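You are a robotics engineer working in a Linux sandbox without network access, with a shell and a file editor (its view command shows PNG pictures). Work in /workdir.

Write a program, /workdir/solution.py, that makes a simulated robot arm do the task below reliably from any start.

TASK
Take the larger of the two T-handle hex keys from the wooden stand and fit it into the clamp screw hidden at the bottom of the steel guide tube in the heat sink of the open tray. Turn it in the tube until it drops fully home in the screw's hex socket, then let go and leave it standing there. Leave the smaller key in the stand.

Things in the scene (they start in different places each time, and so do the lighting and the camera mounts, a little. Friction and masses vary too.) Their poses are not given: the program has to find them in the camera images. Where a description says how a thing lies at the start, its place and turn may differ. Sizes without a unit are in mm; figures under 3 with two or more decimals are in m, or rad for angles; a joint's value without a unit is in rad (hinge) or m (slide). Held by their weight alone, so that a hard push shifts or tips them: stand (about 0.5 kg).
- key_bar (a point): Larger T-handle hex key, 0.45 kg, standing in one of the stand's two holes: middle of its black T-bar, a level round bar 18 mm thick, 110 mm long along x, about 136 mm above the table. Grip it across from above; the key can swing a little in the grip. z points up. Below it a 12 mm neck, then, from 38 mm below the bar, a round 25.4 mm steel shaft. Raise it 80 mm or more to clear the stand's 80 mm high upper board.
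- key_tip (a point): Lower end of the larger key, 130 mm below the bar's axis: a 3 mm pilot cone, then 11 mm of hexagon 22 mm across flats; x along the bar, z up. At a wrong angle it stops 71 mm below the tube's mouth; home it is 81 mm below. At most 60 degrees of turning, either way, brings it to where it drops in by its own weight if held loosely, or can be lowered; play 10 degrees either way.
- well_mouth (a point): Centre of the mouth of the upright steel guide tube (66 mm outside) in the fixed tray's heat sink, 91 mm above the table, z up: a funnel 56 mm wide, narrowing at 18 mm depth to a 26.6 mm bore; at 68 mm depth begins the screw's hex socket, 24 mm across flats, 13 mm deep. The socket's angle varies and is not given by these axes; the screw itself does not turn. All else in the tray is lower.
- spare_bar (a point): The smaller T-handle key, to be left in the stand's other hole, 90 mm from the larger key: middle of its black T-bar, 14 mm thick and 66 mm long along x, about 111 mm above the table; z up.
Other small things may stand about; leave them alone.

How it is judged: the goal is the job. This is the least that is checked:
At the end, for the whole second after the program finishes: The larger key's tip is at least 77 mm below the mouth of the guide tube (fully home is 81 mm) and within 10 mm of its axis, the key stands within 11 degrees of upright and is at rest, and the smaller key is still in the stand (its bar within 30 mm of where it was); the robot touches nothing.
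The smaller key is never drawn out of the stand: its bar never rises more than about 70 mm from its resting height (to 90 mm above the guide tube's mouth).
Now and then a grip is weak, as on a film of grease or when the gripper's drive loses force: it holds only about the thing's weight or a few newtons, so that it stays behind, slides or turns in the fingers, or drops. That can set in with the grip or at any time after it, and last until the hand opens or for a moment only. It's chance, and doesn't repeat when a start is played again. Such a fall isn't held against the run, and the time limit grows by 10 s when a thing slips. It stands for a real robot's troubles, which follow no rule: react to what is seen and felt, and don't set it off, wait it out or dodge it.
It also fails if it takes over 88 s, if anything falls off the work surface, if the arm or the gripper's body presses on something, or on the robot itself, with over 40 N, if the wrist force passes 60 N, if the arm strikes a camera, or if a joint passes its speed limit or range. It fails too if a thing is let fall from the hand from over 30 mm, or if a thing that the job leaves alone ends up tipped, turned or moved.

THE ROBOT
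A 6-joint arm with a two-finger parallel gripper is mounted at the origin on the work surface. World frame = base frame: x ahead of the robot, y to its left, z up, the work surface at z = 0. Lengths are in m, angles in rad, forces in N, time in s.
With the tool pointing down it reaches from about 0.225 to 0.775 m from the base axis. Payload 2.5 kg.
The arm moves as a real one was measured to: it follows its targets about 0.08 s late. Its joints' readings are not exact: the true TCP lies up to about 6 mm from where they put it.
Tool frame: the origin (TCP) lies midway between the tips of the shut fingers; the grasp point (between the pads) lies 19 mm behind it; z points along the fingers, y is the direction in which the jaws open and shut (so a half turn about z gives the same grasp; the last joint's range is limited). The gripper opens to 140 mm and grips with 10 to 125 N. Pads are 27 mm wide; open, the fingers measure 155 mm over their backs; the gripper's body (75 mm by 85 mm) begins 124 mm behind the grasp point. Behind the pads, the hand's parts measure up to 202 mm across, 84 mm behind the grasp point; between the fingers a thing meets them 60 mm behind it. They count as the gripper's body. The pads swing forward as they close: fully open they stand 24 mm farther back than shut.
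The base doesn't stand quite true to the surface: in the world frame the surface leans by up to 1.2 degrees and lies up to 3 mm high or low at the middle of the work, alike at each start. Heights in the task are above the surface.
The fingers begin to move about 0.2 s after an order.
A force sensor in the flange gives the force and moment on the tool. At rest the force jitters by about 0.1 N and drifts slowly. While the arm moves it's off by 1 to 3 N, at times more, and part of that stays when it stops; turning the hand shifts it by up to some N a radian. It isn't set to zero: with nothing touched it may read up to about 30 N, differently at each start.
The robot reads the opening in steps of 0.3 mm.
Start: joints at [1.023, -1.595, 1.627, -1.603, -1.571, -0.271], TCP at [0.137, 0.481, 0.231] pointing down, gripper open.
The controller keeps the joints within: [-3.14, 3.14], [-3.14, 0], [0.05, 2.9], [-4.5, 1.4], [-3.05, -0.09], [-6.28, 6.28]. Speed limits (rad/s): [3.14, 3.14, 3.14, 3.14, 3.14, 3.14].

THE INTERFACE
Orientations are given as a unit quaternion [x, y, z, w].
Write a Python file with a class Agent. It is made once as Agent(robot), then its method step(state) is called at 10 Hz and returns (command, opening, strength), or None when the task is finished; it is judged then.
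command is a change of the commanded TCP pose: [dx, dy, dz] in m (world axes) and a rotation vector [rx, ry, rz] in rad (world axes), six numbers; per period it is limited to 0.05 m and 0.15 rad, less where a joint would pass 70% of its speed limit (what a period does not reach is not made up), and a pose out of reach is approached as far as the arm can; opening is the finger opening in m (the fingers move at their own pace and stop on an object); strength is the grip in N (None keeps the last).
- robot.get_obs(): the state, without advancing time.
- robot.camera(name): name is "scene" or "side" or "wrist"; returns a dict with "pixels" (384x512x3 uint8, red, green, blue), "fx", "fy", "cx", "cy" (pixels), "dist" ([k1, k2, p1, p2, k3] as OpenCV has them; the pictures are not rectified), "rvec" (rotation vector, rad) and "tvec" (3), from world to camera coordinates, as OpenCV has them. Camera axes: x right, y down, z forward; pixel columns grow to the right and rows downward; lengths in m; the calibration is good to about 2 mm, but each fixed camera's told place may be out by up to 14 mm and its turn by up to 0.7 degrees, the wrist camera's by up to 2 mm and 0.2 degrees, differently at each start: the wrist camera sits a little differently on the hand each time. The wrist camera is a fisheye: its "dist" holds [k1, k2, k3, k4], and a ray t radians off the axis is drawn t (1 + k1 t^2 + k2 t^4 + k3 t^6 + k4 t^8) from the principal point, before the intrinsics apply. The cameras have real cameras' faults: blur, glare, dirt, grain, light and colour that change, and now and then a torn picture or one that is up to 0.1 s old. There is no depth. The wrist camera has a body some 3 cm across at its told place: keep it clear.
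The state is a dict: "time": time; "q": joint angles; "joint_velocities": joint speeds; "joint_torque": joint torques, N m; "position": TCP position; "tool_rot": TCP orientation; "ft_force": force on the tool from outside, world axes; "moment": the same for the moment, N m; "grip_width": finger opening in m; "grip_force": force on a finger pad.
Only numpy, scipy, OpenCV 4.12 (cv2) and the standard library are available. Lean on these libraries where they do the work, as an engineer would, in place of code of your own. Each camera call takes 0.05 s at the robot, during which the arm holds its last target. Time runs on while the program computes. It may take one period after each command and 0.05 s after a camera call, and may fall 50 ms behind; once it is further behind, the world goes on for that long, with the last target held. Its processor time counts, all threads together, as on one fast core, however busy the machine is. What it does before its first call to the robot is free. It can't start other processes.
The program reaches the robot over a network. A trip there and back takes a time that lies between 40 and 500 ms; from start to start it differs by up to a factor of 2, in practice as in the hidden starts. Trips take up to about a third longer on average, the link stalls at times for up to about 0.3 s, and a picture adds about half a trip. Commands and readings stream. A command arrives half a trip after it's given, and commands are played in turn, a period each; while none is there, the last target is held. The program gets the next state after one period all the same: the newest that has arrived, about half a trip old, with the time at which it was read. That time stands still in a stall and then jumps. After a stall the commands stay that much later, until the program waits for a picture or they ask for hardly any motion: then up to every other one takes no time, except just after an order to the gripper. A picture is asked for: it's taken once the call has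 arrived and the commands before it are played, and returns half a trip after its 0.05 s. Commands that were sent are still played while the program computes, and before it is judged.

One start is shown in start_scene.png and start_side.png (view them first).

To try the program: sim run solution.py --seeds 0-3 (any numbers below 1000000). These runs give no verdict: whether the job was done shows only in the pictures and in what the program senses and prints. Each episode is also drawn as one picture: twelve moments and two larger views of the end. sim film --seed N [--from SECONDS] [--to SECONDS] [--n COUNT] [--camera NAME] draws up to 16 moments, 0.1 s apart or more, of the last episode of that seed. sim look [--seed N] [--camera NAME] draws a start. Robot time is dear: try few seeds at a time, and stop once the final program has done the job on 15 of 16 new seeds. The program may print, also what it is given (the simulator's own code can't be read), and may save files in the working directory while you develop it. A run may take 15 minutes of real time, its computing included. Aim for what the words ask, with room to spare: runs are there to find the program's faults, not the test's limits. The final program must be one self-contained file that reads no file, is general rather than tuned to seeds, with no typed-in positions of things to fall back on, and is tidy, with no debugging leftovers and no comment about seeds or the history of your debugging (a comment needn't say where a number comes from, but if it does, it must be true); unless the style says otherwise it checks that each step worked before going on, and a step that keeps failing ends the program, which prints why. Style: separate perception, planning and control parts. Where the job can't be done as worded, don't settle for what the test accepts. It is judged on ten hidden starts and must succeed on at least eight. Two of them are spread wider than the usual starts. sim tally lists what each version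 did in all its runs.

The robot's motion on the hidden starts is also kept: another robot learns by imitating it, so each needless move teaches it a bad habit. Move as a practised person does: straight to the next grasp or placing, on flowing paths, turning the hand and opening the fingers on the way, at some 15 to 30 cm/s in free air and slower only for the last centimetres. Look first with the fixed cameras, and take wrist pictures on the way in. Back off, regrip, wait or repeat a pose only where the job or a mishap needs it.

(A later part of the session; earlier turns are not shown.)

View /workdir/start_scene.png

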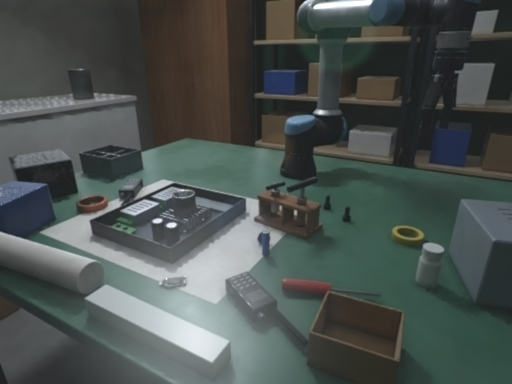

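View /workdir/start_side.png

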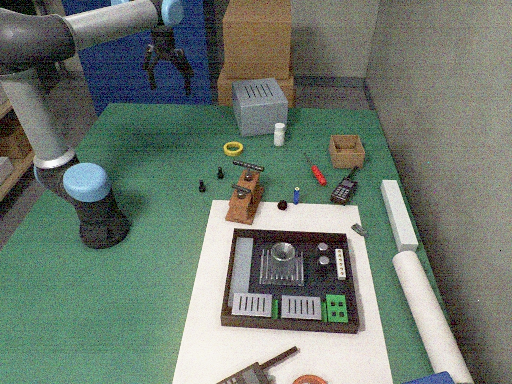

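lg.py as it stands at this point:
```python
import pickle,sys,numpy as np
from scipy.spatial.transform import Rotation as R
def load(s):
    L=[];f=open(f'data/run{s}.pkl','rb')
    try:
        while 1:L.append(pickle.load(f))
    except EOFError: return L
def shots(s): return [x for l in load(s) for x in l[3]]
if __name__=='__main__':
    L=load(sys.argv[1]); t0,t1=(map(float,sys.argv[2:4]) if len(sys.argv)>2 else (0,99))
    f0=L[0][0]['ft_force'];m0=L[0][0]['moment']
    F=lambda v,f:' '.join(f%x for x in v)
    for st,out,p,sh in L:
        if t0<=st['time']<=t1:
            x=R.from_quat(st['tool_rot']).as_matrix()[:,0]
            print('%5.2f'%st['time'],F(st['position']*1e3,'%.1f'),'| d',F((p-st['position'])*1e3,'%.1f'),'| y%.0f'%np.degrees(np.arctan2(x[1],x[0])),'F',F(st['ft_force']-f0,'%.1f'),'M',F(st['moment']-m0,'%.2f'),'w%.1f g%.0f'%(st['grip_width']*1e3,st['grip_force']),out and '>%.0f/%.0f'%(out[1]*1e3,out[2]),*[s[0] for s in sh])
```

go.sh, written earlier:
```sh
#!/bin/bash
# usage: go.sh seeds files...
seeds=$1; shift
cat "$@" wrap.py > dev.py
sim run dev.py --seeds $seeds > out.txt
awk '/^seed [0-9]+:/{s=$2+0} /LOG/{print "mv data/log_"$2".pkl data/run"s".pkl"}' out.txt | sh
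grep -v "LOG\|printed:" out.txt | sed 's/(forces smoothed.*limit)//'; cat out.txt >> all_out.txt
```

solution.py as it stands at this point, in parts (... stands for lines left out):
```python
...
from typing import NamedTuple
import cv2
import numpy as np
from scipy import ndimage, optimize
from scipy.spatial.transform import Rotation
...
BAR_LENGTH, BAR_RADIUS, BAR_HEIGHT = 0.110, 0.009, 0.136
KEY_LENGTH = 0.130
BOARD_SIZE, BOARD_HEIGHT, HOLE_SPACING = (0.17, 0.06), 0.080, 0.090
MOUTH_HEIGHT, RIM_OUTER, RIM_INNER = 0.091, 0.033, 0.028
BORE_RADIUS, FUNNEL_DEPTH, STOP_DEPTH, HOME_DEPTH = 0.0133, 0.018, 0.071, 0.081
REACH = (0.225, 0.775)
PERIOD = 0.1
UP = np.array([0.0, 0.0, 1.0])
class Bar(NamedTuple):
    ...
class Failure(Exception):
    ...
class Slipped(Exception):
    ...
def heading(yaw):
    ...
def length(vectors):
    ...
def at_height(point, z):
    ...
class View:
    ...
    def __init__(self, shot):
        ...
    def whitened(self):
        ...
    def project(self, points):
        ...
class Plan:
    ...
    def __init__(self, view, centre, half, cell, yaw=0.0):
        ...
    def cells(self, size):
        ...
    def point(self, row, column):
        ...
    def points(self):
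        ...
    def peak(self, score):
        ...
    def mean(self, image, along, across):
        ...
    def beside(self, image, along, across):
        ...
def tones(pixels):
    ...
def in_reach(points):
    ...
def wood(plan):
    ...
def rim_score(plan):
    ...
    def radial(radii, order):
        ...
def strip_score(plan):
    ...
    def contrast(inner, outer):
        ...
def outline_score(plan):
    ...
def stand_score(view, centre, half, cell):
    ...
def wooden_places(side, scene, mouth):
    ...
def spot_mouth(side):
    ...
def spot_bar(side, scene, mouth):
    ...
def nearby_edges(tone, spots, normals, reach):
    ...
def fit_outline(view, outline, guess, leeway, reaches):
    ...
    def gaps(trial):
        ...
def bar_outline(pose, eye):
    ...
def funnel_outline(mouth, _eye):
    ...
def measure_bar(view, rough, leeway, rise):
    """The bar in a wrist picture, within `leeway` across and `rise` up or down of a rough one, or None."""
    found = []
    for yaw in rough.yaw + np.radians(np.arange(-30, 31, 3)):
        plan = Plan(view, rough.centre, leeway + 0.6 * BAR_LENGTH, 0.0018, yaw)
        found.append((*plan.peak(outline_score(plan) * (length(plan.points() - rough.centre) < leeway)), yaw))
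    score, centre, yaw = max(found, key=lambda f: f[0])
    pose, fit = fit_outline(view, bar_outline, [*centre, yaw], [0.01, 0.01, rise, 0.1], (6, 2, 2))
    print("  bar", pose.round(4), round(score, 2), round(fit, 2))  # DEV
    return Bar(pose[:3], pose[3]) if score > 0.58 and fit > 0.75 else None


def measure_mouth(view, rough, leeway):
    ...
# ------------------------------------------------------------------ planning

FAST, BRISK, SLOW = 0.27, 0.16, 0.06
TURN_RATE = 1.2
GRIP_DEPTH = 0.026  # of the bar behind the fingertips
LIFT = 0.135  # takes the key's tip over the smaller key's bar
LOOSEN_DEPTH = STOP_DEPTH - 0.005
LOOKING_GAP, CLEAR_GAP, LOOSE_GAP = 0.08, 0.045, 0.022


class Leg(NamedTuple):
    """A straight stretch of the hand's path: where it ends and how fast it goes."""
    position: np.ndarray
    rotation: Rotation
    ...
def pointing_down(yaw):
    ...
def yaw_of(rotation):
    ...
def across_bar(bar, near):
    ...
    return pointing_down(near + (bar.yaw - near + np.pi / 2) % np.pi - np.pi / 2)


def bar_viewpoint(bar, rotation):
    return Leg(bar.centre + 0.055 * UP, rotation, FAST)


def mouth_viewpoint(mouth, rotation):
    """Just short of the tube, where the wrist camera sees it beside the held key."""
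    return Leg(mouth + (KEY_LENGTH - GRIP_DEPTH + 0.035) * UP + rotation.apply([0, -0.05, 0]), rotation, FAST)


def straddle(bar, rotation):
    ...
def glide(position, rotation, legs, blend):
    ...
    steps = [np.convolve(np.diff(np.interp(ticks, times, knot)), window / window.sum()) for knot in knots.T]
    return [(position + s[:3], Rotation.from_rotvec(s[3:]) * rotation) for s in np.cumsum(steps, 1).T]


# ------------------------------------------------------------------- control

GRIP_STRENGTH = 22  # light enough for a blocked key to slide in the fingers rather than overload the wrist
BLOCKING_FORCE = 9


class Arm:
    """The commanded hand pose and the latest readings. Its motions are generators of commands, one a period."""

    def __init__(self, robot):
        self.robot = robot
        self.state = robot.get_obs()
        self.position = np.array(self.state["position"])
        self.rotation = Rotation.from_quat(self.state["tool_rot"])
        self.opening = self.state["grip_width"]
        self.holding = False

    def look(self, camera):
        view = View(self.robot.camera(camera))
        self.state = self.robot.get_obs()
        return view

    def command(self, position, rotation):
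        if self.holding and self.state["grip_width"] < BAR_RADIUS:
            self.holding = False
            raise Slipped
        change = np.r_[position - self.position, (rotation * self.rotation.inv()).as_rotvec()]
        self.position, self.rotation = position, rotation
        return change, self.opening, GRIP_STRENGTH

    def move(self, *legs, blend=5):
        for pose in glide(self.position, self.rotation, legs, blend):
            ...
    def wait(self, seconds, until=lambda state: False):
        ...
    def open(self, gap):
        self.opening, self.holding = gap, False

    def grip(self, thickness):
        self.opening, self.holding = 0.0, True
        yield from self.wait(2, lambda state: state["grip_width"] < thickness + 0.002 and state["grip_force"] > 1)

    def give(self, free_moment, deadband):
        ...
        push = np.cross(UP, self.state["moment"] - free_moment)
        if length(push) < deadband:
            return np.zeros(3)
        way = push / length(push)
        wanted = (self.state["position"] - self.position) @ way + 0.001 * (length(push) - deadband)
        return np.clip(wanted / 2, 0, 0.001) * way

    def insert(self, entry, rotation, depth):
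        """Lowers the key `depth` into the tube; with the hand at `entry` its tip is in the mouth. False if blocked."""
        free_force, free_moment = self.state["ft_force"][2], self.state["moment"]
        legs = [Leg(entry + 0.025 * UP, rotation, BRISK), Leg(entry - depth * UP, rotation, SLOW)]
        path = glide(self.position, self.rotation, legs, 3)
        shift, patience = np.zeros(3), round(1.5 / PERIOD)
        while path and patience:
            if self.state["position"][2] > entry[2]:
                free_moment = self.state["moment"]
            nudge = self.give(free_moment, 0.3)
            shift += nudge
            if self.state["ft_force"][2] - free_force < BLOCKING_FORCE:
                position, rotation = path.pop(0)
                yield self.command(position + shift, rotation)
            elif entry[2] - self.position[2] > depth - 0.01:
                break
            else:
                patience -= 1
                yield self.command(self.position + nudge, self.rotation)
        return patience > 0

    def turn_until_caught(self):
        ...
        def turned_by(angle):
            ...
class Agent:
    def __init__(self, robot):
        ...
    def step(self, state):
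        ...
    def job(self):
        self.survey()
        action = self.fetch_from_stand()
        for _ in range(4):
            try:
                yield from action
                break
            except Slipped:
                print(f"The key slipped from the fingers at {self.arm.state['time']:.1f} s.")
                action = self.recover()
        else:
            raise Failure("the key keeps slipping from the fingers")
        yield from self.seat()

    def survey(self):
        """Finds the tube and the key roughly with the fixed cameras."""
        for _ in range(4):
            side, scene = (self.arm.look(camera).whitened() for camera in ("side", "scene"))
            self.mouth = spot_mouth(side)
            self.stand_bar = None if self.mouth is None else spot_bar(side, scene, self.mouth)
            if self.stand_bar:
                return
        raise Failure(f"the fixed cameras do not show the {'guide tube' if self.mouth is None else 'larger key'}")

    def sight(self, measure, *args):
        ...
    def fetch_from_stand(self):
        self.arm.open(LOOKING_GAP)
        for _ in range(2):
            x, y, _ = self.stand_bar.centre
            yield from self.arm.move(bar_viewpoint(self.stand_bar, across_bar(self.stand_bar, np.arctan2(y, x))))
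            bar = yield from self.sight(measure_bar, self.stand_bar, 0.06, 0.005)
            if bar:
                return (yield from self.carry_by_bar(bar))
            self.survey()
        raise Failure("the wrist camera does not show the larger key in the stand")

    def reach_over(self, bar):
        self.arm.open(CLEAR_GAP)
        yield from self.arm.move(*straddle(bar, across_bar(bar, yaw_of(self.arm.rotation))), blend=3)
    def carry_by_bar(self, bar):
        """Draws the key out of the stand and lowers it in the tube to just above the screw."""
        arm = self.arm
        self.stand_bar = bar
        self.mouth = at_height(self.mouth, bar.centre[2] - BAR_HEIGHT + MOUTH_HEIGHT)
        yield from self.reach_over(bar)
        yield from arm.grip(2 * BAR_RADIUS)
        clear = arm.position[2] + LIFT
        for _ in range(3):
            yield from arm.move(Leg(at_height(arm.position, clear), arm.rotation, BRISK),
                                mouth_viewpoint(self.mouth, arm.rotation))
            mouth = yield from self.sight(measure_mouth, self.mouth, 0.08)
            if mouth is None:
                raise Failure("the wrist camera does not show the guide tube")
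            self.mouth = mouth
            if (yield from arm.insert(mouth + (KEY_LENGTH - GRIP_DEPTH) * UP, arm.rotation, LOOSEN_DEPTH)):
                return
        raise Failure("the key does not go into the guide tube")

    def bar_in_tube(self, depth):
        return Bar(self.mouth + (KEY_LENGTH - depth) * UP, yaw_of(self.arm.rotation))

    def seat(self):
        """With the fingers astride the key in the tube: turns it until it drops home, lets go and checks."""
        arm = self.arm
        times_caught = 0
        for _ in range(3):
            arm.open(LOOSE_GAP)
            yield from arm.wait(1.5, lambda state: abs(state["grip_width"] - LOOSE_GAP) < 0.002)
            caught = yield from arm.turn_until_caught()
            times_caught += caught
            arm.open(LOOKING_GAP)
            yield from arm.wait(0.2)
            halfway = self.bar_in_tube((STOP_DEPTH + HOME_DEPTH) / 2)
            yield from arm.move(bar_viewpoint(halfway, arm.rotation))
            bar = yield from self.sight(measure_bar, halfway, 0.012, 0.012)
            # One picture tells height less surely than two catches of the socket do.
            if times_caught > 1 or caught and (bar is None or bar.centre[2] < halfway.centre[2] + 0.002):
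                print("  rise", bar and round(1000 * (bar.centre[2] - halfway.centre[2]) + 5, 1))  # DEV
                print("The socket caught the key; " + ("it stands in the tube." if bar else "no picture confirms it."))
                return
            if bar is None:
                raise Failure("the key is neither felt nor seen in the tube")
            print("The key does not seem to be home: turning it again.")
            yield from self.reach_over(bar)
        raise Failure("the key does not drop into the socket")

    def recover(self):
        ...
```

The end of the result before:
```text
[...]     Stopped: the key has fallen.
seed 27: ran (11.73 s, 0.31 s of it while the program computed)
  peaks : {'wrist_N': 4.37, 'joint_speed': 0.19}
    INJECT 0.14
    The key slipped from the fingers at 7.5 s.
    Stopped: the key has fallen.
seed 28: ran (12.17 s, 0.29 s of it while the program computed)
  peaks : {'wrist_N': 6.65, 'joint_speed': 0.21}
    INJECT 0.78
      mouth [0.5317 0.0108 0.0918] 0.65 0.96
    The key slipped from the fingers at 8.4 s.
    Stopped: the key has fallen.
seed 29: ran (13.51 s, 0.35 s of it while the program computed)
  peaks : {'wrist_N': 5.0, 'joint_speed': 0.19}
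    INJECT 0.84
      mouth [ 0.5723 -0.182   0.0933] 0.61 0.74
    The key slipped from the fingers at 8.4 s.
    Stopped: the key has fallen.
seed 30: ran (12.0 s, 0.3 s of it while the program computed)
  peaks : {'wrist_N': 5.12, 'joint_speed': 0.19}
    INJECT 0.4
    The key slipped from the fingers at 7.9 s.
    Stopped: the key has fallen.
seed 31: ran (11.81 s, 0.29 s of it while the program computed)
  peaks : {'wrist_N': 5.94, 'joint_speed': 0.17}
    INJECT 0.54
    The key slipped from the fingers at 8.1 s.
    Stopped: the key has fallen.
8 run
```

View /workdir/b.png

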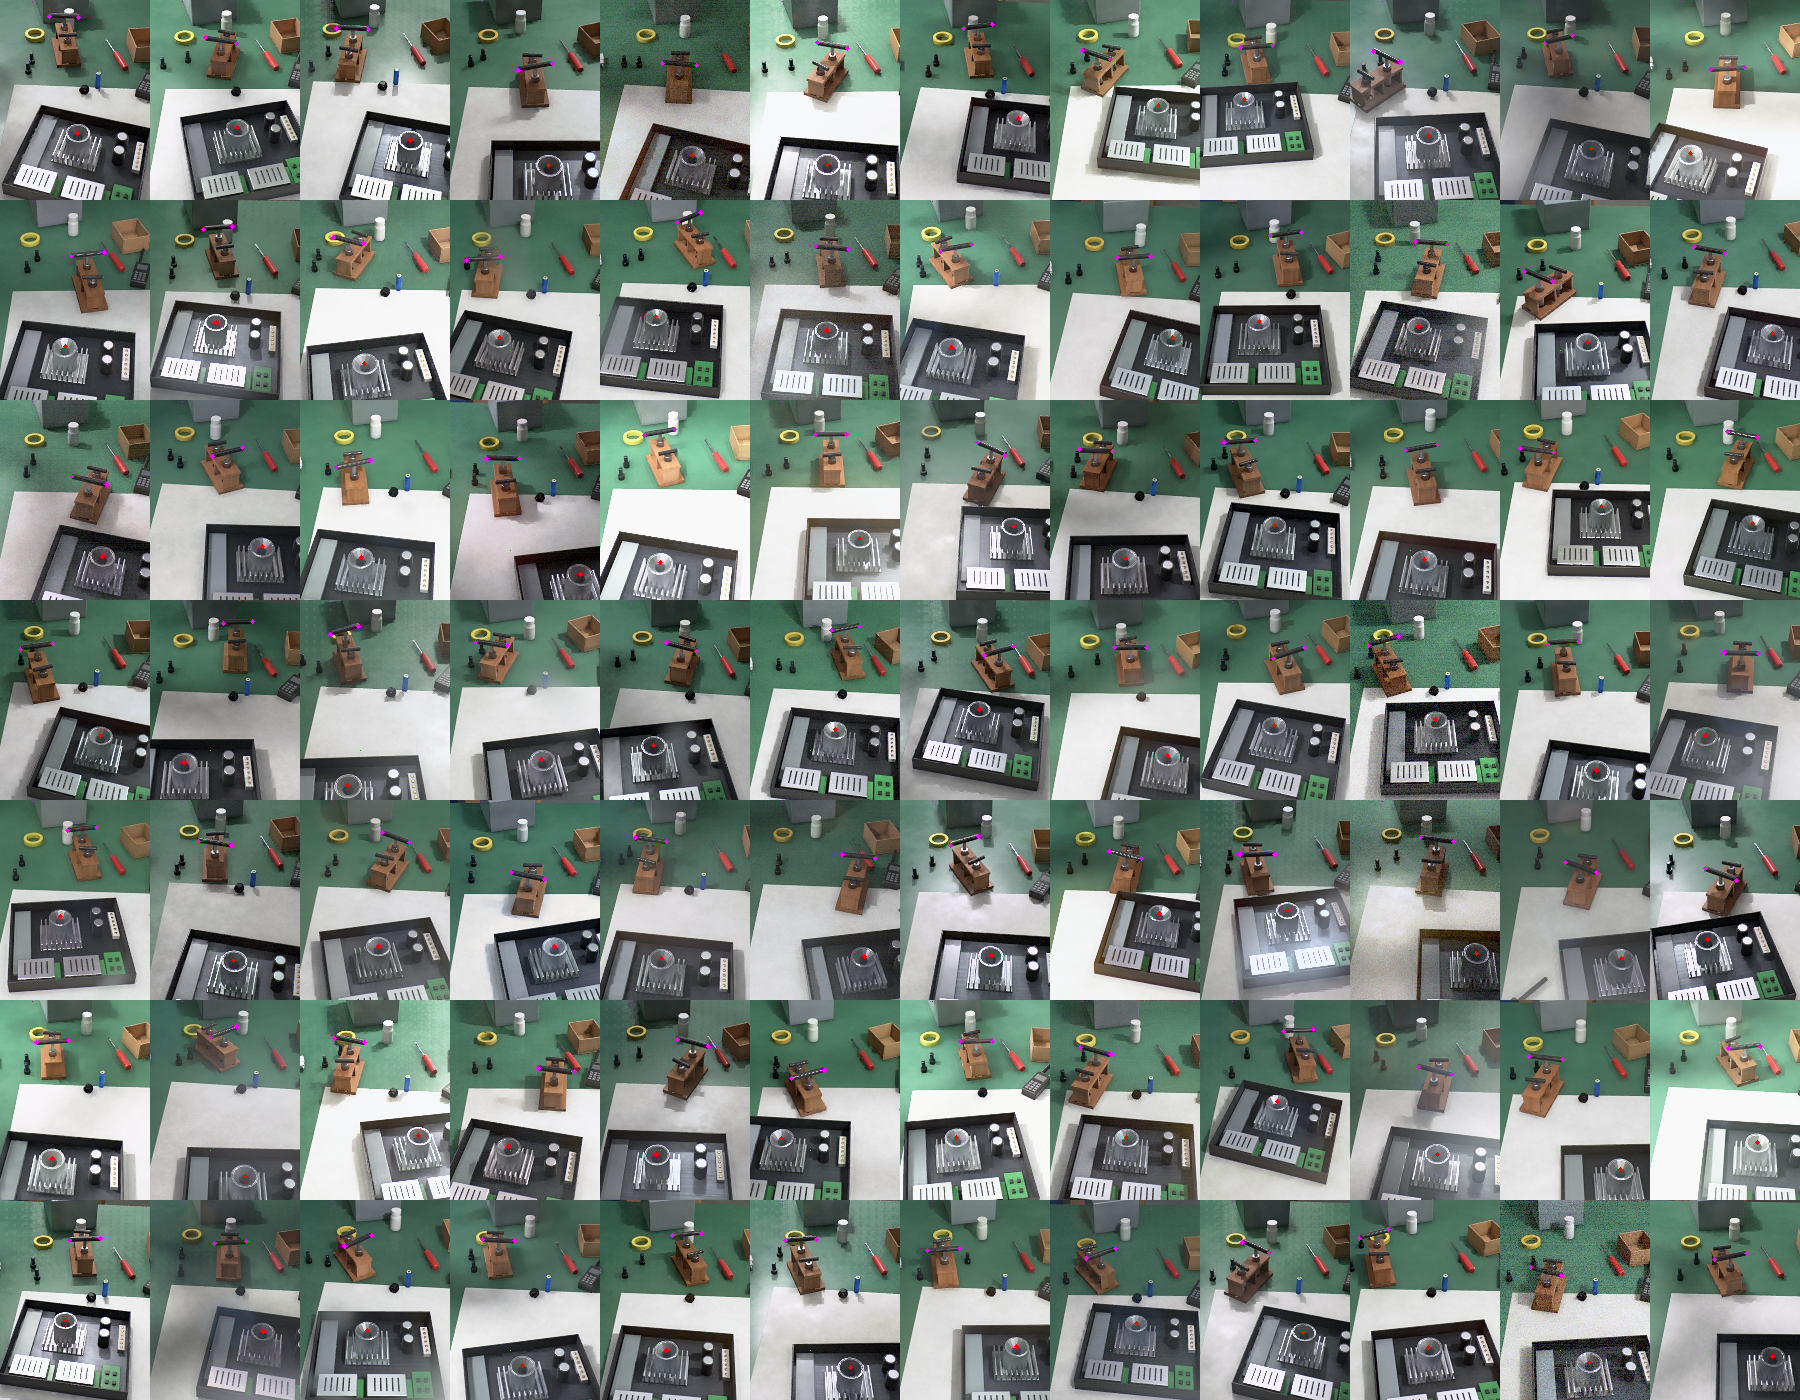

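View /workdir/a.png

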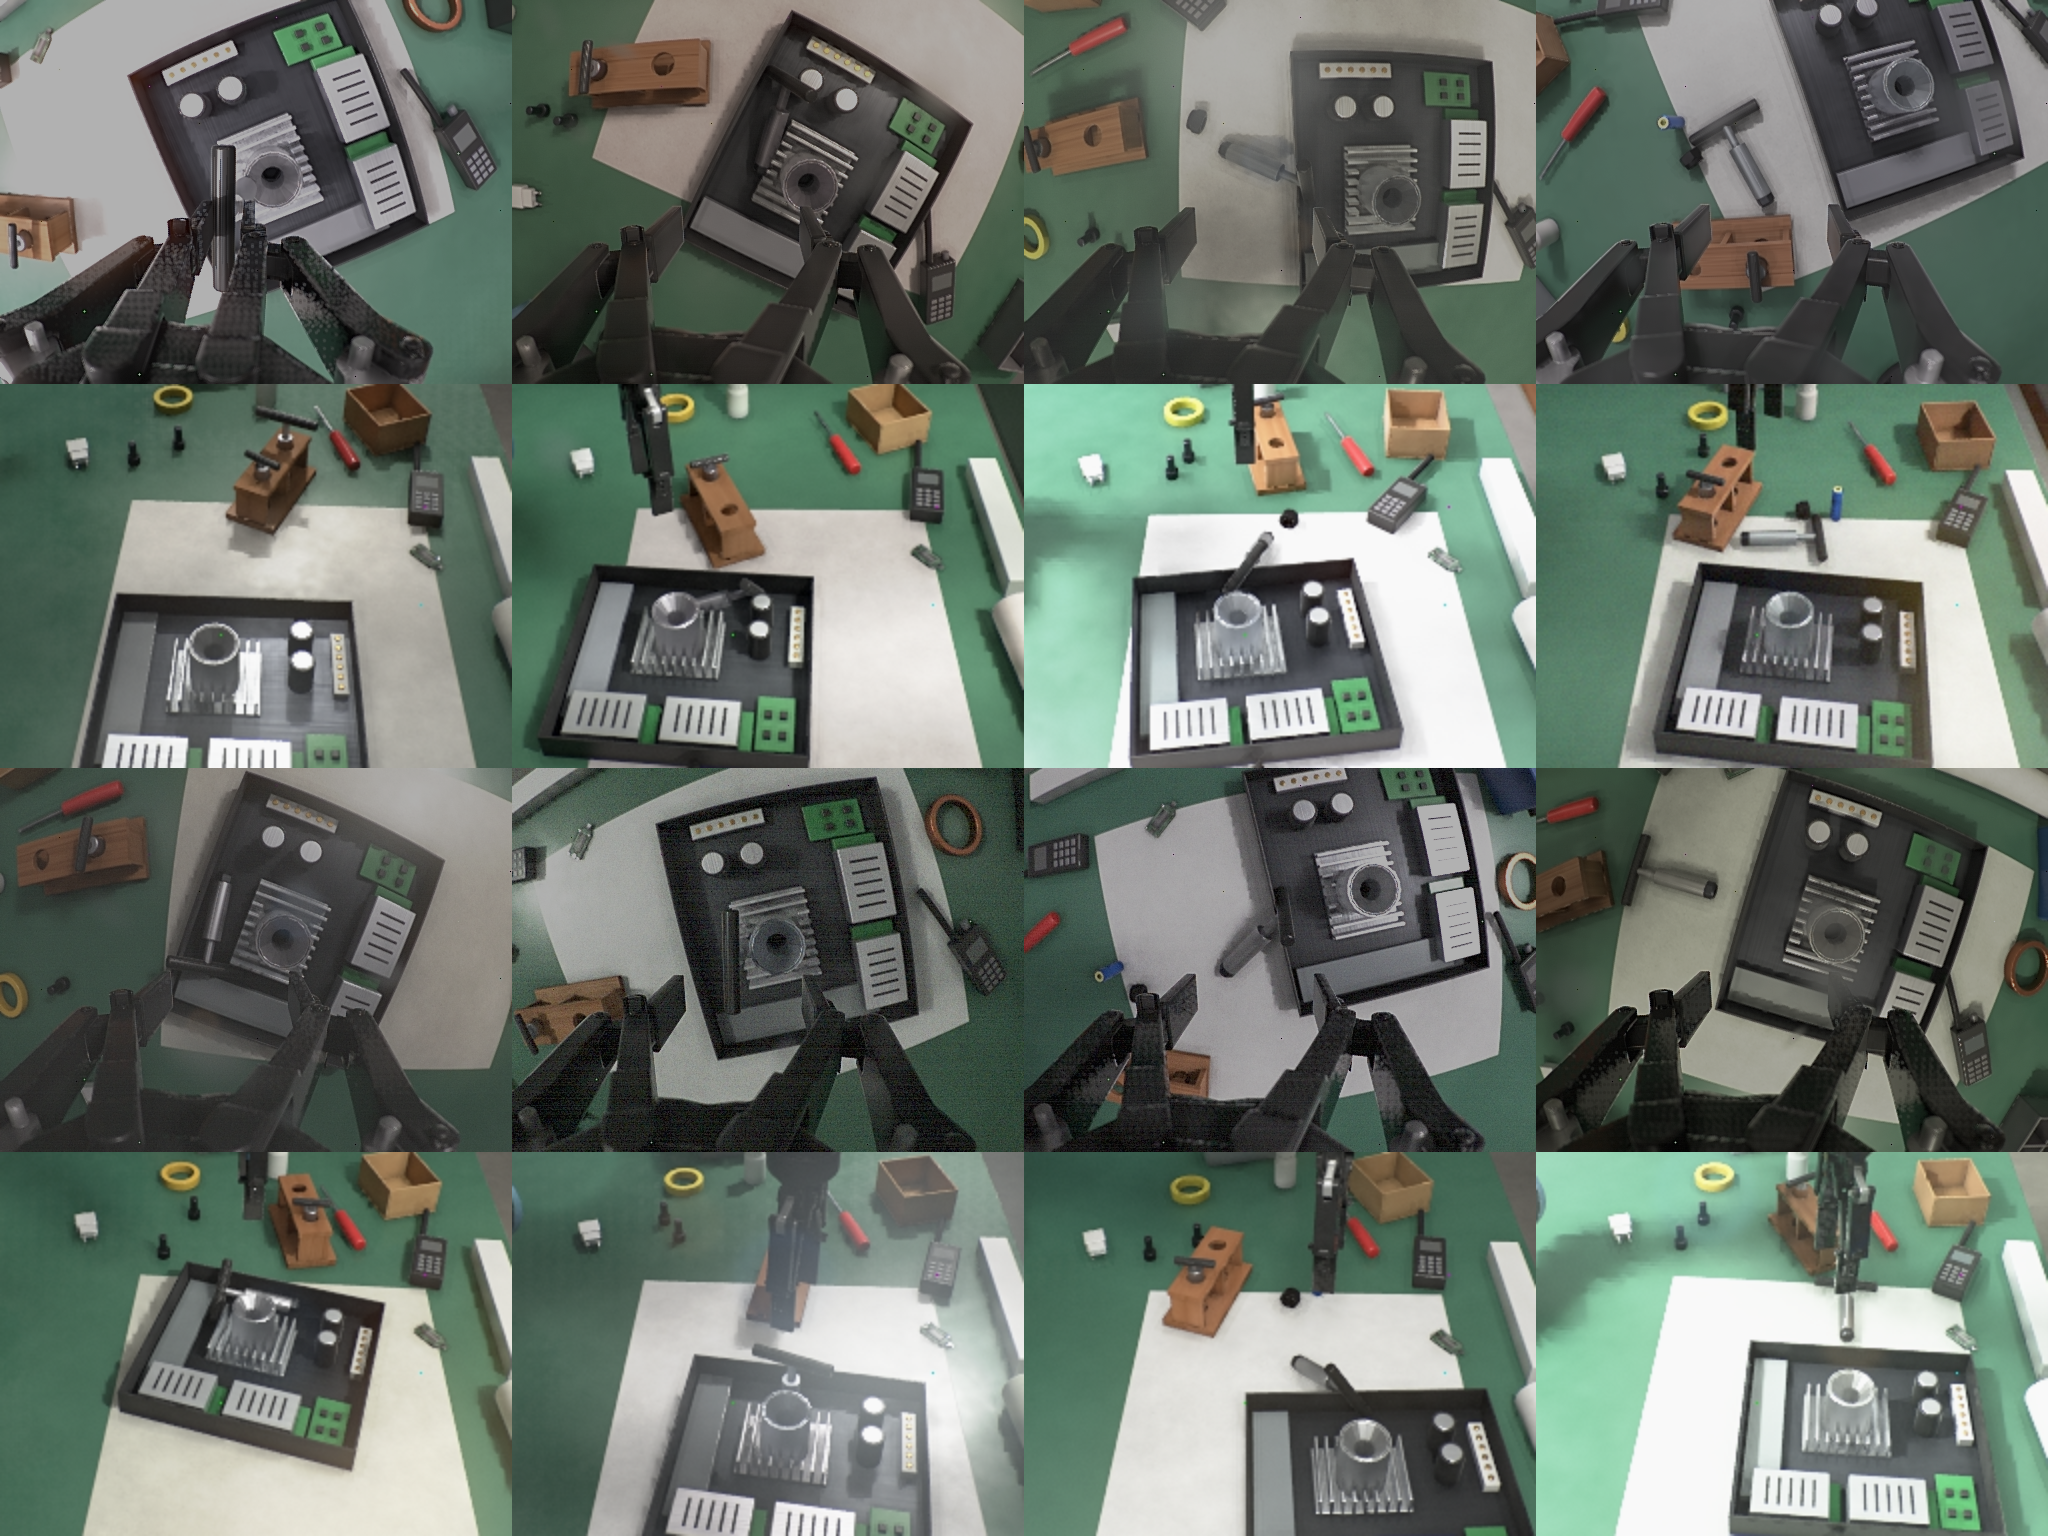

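```bash
cd /workdir; sed -i "s/g%.0f/g%.2f/" lg.py; python3 lg.py 24 7.5 11.5| cut -d'|' -f1,3; python3 lg.py 36 8.2 9| cut -d'|' -f1,3; python3 - <<'E'
from lg import *
for s in range(32,44):
    L=load(s); g=np.array([l[0]['grip_force'] for l in L if 0.012<l[0]['grip_width']<0.02 and l[0]['position'][2]>0.15 and l[0]['time']>(10 if s==36 else 0)]); print(s,g[:2].round(2),g.min().round(2),np.median(g).round(2),g.max().round(2),g[-14].round(2))
E
sim film --seed 24 --from 7.6 --to 10.3 --n 8 --camera scene
```

```text
 7.58 587.2 218.1 238.1 | y-21 F 1.1 2.5 -2.9 M 0.64 0.04 0.13 w17.0 g22.70 >0/22
 7.69 583.2 198.2 242.5 | y-21 F 1.4 3.3 -4.1 M 0.58 0.03 0.13 w17.0 g22.62 >0/22
 7.78 579.1 178.8 243.2 | y-21 F 0.9 3.2 -5.0 M 0.40 0.05 0.12 w17.0 g22.61 >0/22
 7.87 574.3 155.4 242.7 | y-21 F 1.0 1.3 -3.4 M 0.32 0.04 0.12 w17.0 g22.60 >0/22
 7.99 567.5 122.8 241.5 | y-21 F 2.1 2.5 -3.2 M 0.29 0.08 0.11 w17.0 g22.60 >0/22
 8.09 562.0 96.7 240.5 | y-21 F 3.8 1.5 -4.7 M 0.30 0.07 0.11 w17.0 g22.60 >0/22
 8.19 556.6 70.6 239.6 | y-21 F 1.8 1.0 -4.2 M 0.31 0.10 0.12 w17.0 g22.60 >0/22
 8.27 552.5 51.0 238.8 | y-21 F 0.9 1.0 -5.9 M 0.29 0.04 0.12 w17.0 g22.60 >0/22
 8.39 545.7 18.4 237.6 | y-21 F 0.1 1.7 -5.0 M 0.31 0.10 0.14 w17.0 g22.60 >0/22
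 8.49 540.3 -7.7 236.6 | y-21 F 0.7 2.8 -4.9 M 0.29 0.08 0.12 w17.0 g22.59 >0/22
 8.59 534.9 -33.7 235.7 | y-21 F 0.8 2.6 -4.6 M 0.29 0.10 0.12 w17.0 g22.59 >22/22
 8.69 529.4 -59.8 234.7 | y-21 F 1.1 3.0 -4.8 M 0.29 0.08 0.13 w17.0 g22.59 >22/22
 8.78 524.5 -83.7 233.9 | y-21 F 2.5 1.9 -4.9 M 0.27 0.07 0.12 w17.0 g22.59 >22/22
 8.90 518.2 -113.6 232.7 | y-21 F 2.0 1.6 -4.5 M 0.19 0.11 0.12 w17.0 g22.57 >0/22
 8.99 513.9 -134.2 231.9 | y-21 F 1.1 1.9 -4.5 M 0.07 0.11 0.12 w17.0 g22.48 >0/22
 9.09 510.2 -151.3 231.3 | y-21 F 0.7 0.7 -4.0 M -0.01 0.14 0.14 w17.0 g22.27 >0/22 wrist
 9.72 507.3 -166.5 231.3 | y-21 F 1.6 1.8 1.3 M 0.31 0.01 0.13 w10.3 g16.15 >0/22
 9.80 507.3 -166.5 231.3 | y-21 F 1.7 1.8 1.5 M 0.32 0.00 0.12 w10.3 g16.15 >0/22
 9.93 507.3 -166.5 231.3 | y-21 F 1.7 1.8 1.3 M 0.32 -0.00 0.12 w10.3 g16.15 >0/22
10.03 507.2 -167.6 231.2 | y-21 F 2.2 3.3 7.3 M 0.60 -0.06 0.11 w10.3 g18.55 >0/22
10.12 506.8 -173.5 230.9 | y-21 F 2.5 3.8 29.3 M 0.87 -0.06 0.12 w9.7 g25.97 >0/22
 8.28 552.7 359.1 110.2 | y15 F -1.6 1.0 1.0 M 0.06 0.07 0.12 w17.0 g22.77 >0/22
 8.38 552.7 359.1 110.2 | y15 F -1.5 1.0 0.8 M 0.06 0.06 0.12 w17.0 g22.76 >0/22
 8.48 552.7 359.1 110.2 | y15 F -1.4 0.9 0.8 M 0.02 0.03 0.12 w17.0 g22.76 >0/22
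 8.58 552.6 359.0 110.4 | y15 F -1.1 0.8 -3.4 M -0.02 -0.00 0.12 w17.0 g22.38 >0/22
 8.68 552.4 358.9 112.6 | y15 F -2.6 1.7 -3.1 M -0.03 0.02 0.11 w17.0 g21.39 >0/22
 8.78 552.3 358.9 118.7 | y15 F -2.0 0.4 -4.4 M -0.05 0.02 0.13 w16.7 g21.39 >0/22
 8.88 552.4 358.9 128.8 | y15 F -1.9 -0.3 -5.1 M -0.05 0.01 0.13 w16.4 g21.40 >0/22
 8.99 552.9 359.1 144.2 | y15 F -1.3 1.6 25.3 M -0.05 0.04 0.12 w9.5 g24.19 >0/22
32 [22.65 22.64] 22.64 22.65 22.66 22.65
33 [22.29 22.29] 22.29 22.29 22.31 22.3
34 [22.35 22.35] 22.35 22.35 22.37 22.36
35 [22.39 22.39] 22.38 22.39 22.41 22.39
36 [22.34 22.36] 22.34 22.36 22.38 22.36
37 [22.38 22.38] 22.38 22.38 22.4 22.39
38 [22.33 22.33] 22.33 22.33 22.37 22.33
39 [22.76 22.76] 22.76 22.76 22.78 22.77
40 [22.81 22.81] 22.81 22.81 23.25 22.81
41 [22.3 22.3] 22.27 22.3 22.39 22.3
42 [22.73 22.73] 22.72 22.73 22.83 22.73
43 [22.26 22.26] 22.26 22.26 22.28 22.27
picture: /workdir/pics/part_0_24.png
```

```bash
cd /workdir; python3 - <<'E'
s=open('solution.py').read()
def rep(a,b):
    global s
    assert s.count(a)==1,a
    s=s.replace(a,b)
rep("score > 0.58 and fit > 0.75","score > 0.45 and fit > 0.75")
rep("LOOKING_GAP, CLEAR_GAP, LOOSE_GAP = 0.08, 0.045, 0.022","LOOKING_GAP, CLEAR_GAP, LOOSE_GAP, GRIP_GAP = 0.10, 0.045, 0.022, 0.014")
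rep('''BLOCKING_FORCE = 9
''','''TIGHT_STRENGTH = 40
BLOCKING_FORCE = 9
CAREFUL_LEAD = 0.003  # of the command over the reading; it bounds the force of a contact that is felt late
''')
rep('''        self.holding = False

    def look''','''        self.holding = self.has_slid = False
        self.pad_forces = []

    def look''')
rep('''    def command(self, position, rotation):
        if self.holding and self.state["grip_width"] < BAR_RADIUS:
            self.holding = False
            raise Slipped
''','''    def watch_grip(self):
        """The pad force dips when the key begins to slide, and the fingers close up once it is gone."""
        if self.state["grip_width"] < GRIP_GAP + 0.001:
            raise Slipped
        if self.state["grip_force"] > 0:
            self.pad_forces.append(self.state["grip_force"])
            self.has_slid |= len(self.pad_forces) > 3 and self.pad_forces[-1] < np.median(self.pad_forces[1:]) - 0.8

    def command(self, position, rotation):
        if self.holding:
            self.watch_grip()
''')
rep("return change, self.opening, GRIP_STRENGTH","return change, self.opening, TIGHT_STRENGTH if self.has_slid else GRIP_STRENGTH")
rep('''        self.opening, self.holding = gap, False

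    def grip(self, thickness):
        self.opening, self.holding = 0.0, True
        yield from self.wait(2, lambda state: state["grip_width"] < thickness + 0.002 and state["grip_force"] > 1)
''','''        self.opening, self.holding, self.has_slid = gap, False, False

    def grip(self):
        self.opening, self.holding, self.pad_forces = GRIP_GAP, True, []
        yield from self.wait(2, lambda state: state["grip_width"] < 2.2 * BAR_RADIUS and state["grip_force"] > 1)
''')
a=s.index("            if self.state[\"ft_force\"][2] - free_force <"); b=s.index("            else:\n                patience")
s=s[:a]+'''            if self.state["ft_force"][2] - free_force < BLOCKING_FORCE:
                position = path[0][0] + shift
                lowest = min(self.position[2], self.state["position"][2] - CAREFUL_LEAD, entry[2] + 0.015)
                if self.has_slid and position[2] < lowest:  # a key that slid hangs lower, and perhaps aslant
                    position[2] = lowest
                else:
                    path.pop(0)
                yield self.command(position, self.rotation)
            elif entry[2] - self.position[2] > depth - (GRIP_DEPTH if self.has_slid else 0.01):
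                break
'''+s[b:]
rep("def insert(self, entry, rotation, depth):","def insert(self, entry, depth):")
rep("[Leg(entry + 0.025 * UP, rotation, BRISK), Leg(entry - depth * UP, rotation, SLOW)]","[Leg(entry + 0.025 * UP, self.rotation, BRISK), Leg(entry - depth * UP, self.rotation, SLOW)]")
rep("path = glide(self.position, self.rotation, legs, 3)","path = [position for position, _ in glide(self.position, self.rotation, legs, 3)]")
rep("path[0][0] + shift","path[0] + shift")
rep('''def mouth_viewpoint(''','''def tube_entry(mouth):
    """Where the hand is when the held key's tip is in the tube's mouth."""
    return mouth + (KEY_LENGTH - GRIP_DEPTH) * UP


def mouth_viewpoint(''')
rep("mouth + (KEY_LENGTH - GRIP_DEPTH + 0.035) * UP +","tube_entry(mouth) + 0.035 * UP +")
rep('''            if mouth is None:
                raise Failure("the wrist camera does not show the guide tube")
            self.mouth = mouth
            if (yield from arm.insert(mouth + (KEY_LENGTH - GRIP_DEPTH) * UP, arm.rotation, LOOSEN_DEPTH)):
                return
''','''            if mouth is None:
                self.mouth = yield from self.sight(measure_mouth, self.mouth, 0.25)
                if self.mouth is None:
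                    raise Failure("the wrist camera does not show the guide tube")
                continue
            self.mouth = mouth
            if (yield from arm.insert(tube_entry(mouth), LOOSEN_DEPTH)):
                return
            print("The key met resistance in the tube: drawing it back.")
''')
rep('''            caught = yield from arm.turn''','''            level = tube_entry(self.mouth)[2] - LOOSEN_DEPTH
            if arm.position[2] > level + 0.002:
                yield from arm.move(Leg(at_height(arm.position, level), arm.rotation, SLOW), blend=3)
            caught = yield from arm.turn''')
rep("        for _ in range(4):\n            try:","        for _ in range(6):\n            try:")
a=s.index("        lost_at = ")
s=s[:a]+'''        arm.open(LOOKING_GAP)
        in_tube = self.bar_in_tube()
        for rough, rise, resume in ((self.stand_bar, 0.002, self.carry_by_bar), (in_tube, 0.008, self.reach_over)):
            if length((arm.state["position"] - rough.centre)[:2]) < 0.04:
                level = max(arm.position[2], bar_viewpoint(rough, arm.rotation).position[2])
                yield from arm.move(Leg(at_height(rough.centre, level), arm.rotation, BRISK))
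                yield from arm.wait(1, lambda state: state["grip_width"] > CLEAR_GAP)
                bar = yield from self.sight(measure_bar, rough, 0.02, rise)
                if bar:
                    return (yield from resume(bar))
        yield from arm.move(Leg(arm.position + 0.03 * UP, arm.rotation, BRISK))
        raise Failure("the key has fallen outside the stand and the tube, and only an upright key can be gripped")
'''
rep('''    def bar_in_tube(self, depth):
        return Bar(self.mouth + (KEY_LENGTH - depth) * UP, yaw_of(self.arm.rotation))''','''    def bar_in_tube(self):
        """The bar of a key that is halfway between resting on the screw and home."""
        return Bar(self.mouth + (KEY_LENGTH - (STOP_DEPTH + HOME_DEPTH) / 2) * UP, yaw_of(self.arm.rotation))''')
rep("self.bar_in_tube((STOP_DEPTH + HOME_DEPTH) / 2)","self.bar_in_tube()")
open('solution.py','w').write(s)
E
cat > i_shallow.py <<'E'

_st=straddle
def straddle(bar,rot): return _st(Bar(bar.centre+0.015*UP,bar.yaw),rot)
E
cat i_shallow.py > i_flag.py; cat >> i_flag.py <<'E'
_in=Arm.insert
def _ins(s,*a): s.has_slid=True; return _in(s,*a)
Arm.insert=_ins
E
cat > i_off.py <<'E'

_in=Arm.insert
def _ins(s,e,d): return _in(s,e+0.006*heading(e[0]*3000),d)
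Arm.insert=_ins
E
cat > i_noturn.py <<'E'

_t=Arm.turn_until_caught; _n=[0]
def _tt(s):
    _n[0]+=1
    if _n[0]==1: return True
    return (yield from _t(s))
Arm.turn_until_caught=_tt
E
cat > i_tube.py <<'E'

_Plain = Agent
class Agent(_Plain):
    n=0
    def step(s, st):
        out=_Plain.step(s,st)
        if out and s.arm.holding and s.n<3 and length((s.arm.position-s.mouth)[:2])<0.01 and s.arm.position[2]<tube_entry(s.mouth)[2]+0.01:
            s.n+=1; return out[0],0.022,out[2]
        return out
E
cat > fmt.sh <<'E'
grep -v drawn | tr -s ' ' | awk '/^seed/{printf "\n"} {printf "%s |",$0}' | sed "s/of it while the program computed//; s/peaks : //; s/The socket caught the key; //"; echo
E
for t in "shallow 44-45" "flag 44-45" "off 46-48" "noturn 24-25" "tube 27-28"; do set -- $t; echo "== $1"; ./go.sh $2 solution.py i_$1.py | sh fmt.sh; done
```

```text
== shallow

seed 44: stopped at 4.58 s: the program stopped with an error, or used up its computing time (4.58 s, 0.35 s ) | {'wrist_N': 1.18, 'joint_speed': 0.19} | Traceback (most recent call last): | File "/workdir/dev.py", line 641, in step | out=s.a.step(st) | File "/workdir/dev.py", line 503, in step | return next(self.commands, None) | File "/workdir/dev.py", line 513, in job | yield from action | File "/workdir/dev.py", line 548, in fetch_from_stand | return (yield from self.carry_by_bar(bar)) | ^^^^^^^^^^^^^^^^^^^^^^^^^^^^^^^^^ | File "/workdir/dev.py", line 562, in carry_by_bar | yield from arm.grip(2 * BAR_RADIUS) | ~~~~~~~~^^^^^^^^^^^^^^^^ | TypeError: Arm.grip() takes 1 positional argument but 2 were given | bar [0.511 0.2076 0.141 3.0266] 0.86 1.0 |
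seed 45: stopped at 4.75 s: the program stopped with an error, or used up its computing time (4.75 s, 0.34 s ) | {'wrist_N': 1.14, 'joint_speed': 0.19} | Traceback (most recent call last): | File "/workdir/dev.py", line 641, in step | out=s.a.step(st) | File "/workdir/dev.py", line 503, in step | return next(self.commands, None) | File "/workdir/dev.py", line 513, in job | yield from action | File "/workdir/dev.py", line 548, in fetch_from_stand | return (yield from self.carry_by_bar(bar)) | ^^^^^^^^^^^^^^^^^^^^^^^^^^^^^^^^^ | File "/workdir/dev.py", line 562, in carry_by_bar | yield from arm.grip(2 * BAR_RADIUS) | ~~~~~~~~^^^^^^^^^^^^^^^^ | TypeError: Arm.grip() takes 1 positional argument but 2 were given | bar [0.4777 0.144 0.1358 2.923 ] 0.72 0.98 |2 run |
== flag

seed 44: stopped at 4.56 s: the program stopped with an error, or used up its computing time (4.56 s, 0.3 s ) | {'wrist_N': 2.04, 'joint_speed': 0.19} | Traceback (most recent call last): | File "/workdir/dev.py", line 644, in step | out=s.a.step(st) | File "/workdir/dev.py", line 503, in step | return next(self.commands, None) | File "/workdir/dev.py", line 513, in job | yield from action | File "/workdir/dev.py", line 548, in fetch_from_stand | return (yield from self.carry_by_bar(bar)) | ^^^^^^^^^^^^^^^^^^^^^^^^^^^^^^^^^ | File "/workdir/dev.py", line 562, in carry_by_bar | yield from arm.grip(2 * BAR_RADIUS) | ~~~~~~~~^^^^^^^^^^^^^^^^ | TypeError: Arm.grip() takes 1 positional argument but 2 were given | bar [0.511 0.2075 0.141 3.0278] 0.86 1.0 |
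seed 45: stopped at 4.73 s: the program stopped with an error, or used up its computing time (4.73 s, 0.33 s ) | {'wrist_N': 1.12, 'joint_speed': 0.19} | Traceback (most recent call last): | File "/workdir/dev.py", line 644, in step | out=s.a.step(st) | File "/workdir/dev.py", line 503, in step | return next(self.commands, None) | File "/workdir/dev.py", line 513, in job | yield from action | File "/workdir/dev.py", line 548, in fetch_from_stand | return (yield from self.carry_by_bar(bar)) | ^^^^^^^^^^^^^^^^^^^^^^^^^^^^^^^^^ | File "/workdir/dev.py", line 562, in carry_by_bar | yield from arm.grip(2 * BAR_RADIUS) | ~~~~~~~~^^^^^^^^^^^^^^^^ | TypeError: Arm.grip() takes 1 positional argument but 2 were given | bar [0.4776 0.144 0.1352 2.9226] 0.72 1.0 |2 run |
== off

seed 46: stopped at 4.88 s: the program stopped with an error, or used up its computing time (4.88 s, 0.32 s ) | {'wrist_N': 1.16, 'joint_speed': 0.18} | Traceback (most recent call last): | File "/workdir/dev.py", line 642, in step | out=s.a.step(st) | File "/workdir/dev.py", line 503, in step | return next(self.commands, None) | File "/workdir/dev.py", line 513, in job | yield from action | File "/workdir/dev.py", line 548, in fetch_from_stand | return (yield from self.carry_by_bar(bar)) | ^^^^^^^^^^^^^^^^^^^^^^^^^^^^^^^^^ | File "/workdir/dev.py", line 562, in carry_by_bar | yield from arm.grip(2 * BAR_RADIUS) | ~~~~~~~~^^^^^^^^^^^^^^^^ | TypeError: Arm.grip() takes 1 positional argument but 2 were given | bar [0.5704 0.1955 0.1362 2.8826] 0.87 0.98 |
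seed 47: stopped at 4.47 s: the program stopped with an error, or used up its computing time (4.47 s, 0.33 s ) | {'wrist_N': 1.17, 'joint_speed': 0.18} | Traceback (most recent call last): | File "/workdir/dev.py", line 642, in step | out=s.a.step(st) | File "/workdir/dev.py", line 503, in step | return next(self.commands, None) | File "/workdir/dev.py", line 513, in job | yield from action | File "/workdir/dev.py", line 548, in fetch_from_stand | return (yield from self.carry_by_bar(bar)) | ^^^^^^^^^^^^^^^^^^^^^^^^^^^^^^^^^ | File "/workdir/dev.py", line 562, in carry_by_bar | yield from arm.grip(2 * BAR_RADIUS) | ~~~~~~~~^^^^^^^^^^^^^^^^ | TypeError: Arm.grip() takes 1 positional argument but 2 were given | bar [0.4639 0.3006 0.1389 0.5165] 0.73 0.95 |
seed 48: stopped at 4.98 s: the program stopped with an error, or used up its computing time (4.98 s, 0.33 s ) | {'wrist_N': 1.13, 'joint_speed': 0.2} | Traceback (most recent call last): | File "/workdir/dev.py", line 642, in step | out=s.a.step(st) | File "/workdir/dev.py", line 503, in step | return next(self.commands, None) | File "/workdir/dev.py", line 513, in job | yield from action | File "/workdir/dev.py", line 548, in fetch_from_stand | return (yield from self.carry_by_bar(bar)) | ^^^^^^^^^^^^^^^^^^^^^^^^^^^^^^^^^ | File "/workdir/dev.py", line 562, in carry_by_bar | yield from arm.grip(2 * BAR_RADIUS) | ~~~~~~~~^^^^^^^^^^^^^^^^ | TypeError: Arm.grip() takes 1 positional argument but 2 were given | bar [0.4876 0.0851 0.1381 2.7373] 0.83 1.0 |3 run |
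== noturn

seed 24: stopped at 5.48 s: the program stopped with an error, or used up its computing time (5.48 s, 0.39 s ) | {'wrist_N': 1.44, 'joint_speed': 0.17} | Traceback (most recent call last): | File "/workdir/dev.py", line 645, in step | out=s.a.step(st) | File "/workdir/dev.py", line 503, in step | return next(self.commands, None) | File "/workdir/dev.py", line 513, in job | yield from action | File "/workdir/dev.py", line 548, in fetch_from_stand | return (yield from self.carry_by_bar(bar)) | ^^^^^^^^^^^^^^^^^^^^^^^^^^^^^^^^^ | File "/workdir/dev.py", line 562, in carry_by_bar | yield from arm.grip(2 * BAR_RADIUS) | ~~~~~~~~^^^^^^^^^^^^^^^^ | TypeError: Arm.grip() takes 1 positional argument but 2 were given | bar [0.5913 0.237 0.137 2.7676] 0.83 1.0 |
seed 25: stopped at 5.43 s: the program stopped with an error, or used up its computing time (5.43 s, 0.31 s ) | {'wrist_N': 1.13, 'joint_speed': 0.2} | Traceback (most recent call last): | File "/workdir/dev.py", line 645, in step | out=s.a.step(st) | File "/workdir/dev.py", line 503, in step | return next(self.commands, None) | File "/workdir/dev.py", line 513, in job | yield from action | File "/workdir/dev.py", line 548, in fetch_from_stand | return (yield from self.carry_by_bar(bar)) | ^^^^^^^^^^^^^^^^^^^^^^^^^^^^^^^^^ | File "/workdir/dev.py", line 562, in carry_by_bar | yield from arm.grip(2 * BAR_RADIUS) | ~~~~~~~~^^^^^^^^^^^^^^^^ | TypeError: Arm.grip() takes 1 positional argument but 2 were given | bar [0.4925 0.0846 0.1366 0.4323] 0.91 1.0 |2 run |
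== tube

seed 27: stopped at 4.73 s: the program stopped with an error, or used up its computing time (4.73 s, 0.31 s ) | {'wrist_N': 1.13, 'joint_speed': 0.19} | Traceback (most recent call last): | File "/workdir/dev.py", line 647, in step | out=s.a.step(st) | File "/workdir/dev.py", line 631, in step | out=_Plain.step(s,st) | File "/workdir/dev.py", line 503, in step | return next(self.commands, None) | File "/workdir/dev.py", line 513, in job | yield from action | File "/workdir/dev.py", line 548, in fetch_from_stand | return (yield from self.carry_by_bar(bar)) | ^^^^^^^^^^^^^^^^^^^^^^^^^^^^^^^^^ | File "/workdir/dev.py", line 562, in carry_by_bar | yield from arm.grip(2 * BAR_RADIUS) | ~~~~~~~~^^^^^^^^^^^^^^^^ | TypeError: Arm.grip() takes 1 positional argument but 2 were given | bar [0.4283 0.2207 0.1384 2.7477] 0.85 1.0 |
seed 28: stopped at 4.93 s: the program stopped with an error, or used up its computing time (4.93 s, 0.29 s ) | {'wrist_N': 1.27, 'joint_speed': 0.16} | Traceback (most recent call last): | File "/workdir/dev.py", line 647, in step | out=s.a.step(st) | File "/workdir/dev.py", line 631, in step | out=_Plain.step(s,st) | File "/workdir/dev.py", line 503, in step | return next(self.commands, None) | File "/workdir/dev.py", line 513, in job | yield from action | File "/workdir/dev.py", line 548, in fetch_from_stand | return (yield from self.carry_by_bar(bar)) | ^^^^^^^^^^^^^^^^^^^^^^^^^^^^^^^^^ | File "/workdir/dev.py", line 562, in carry_by_bar | yield from arm.grip(2 * BAR_RADIUS) | ~~~~~~~~^^^^^^^^^^^^^^^^ | TypeError: Arm.grip() takes 1 positional argument but 2 were given | bar [0.6029 0.349 0.137 0.1431] 0.75 1.0 |2 run |
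```

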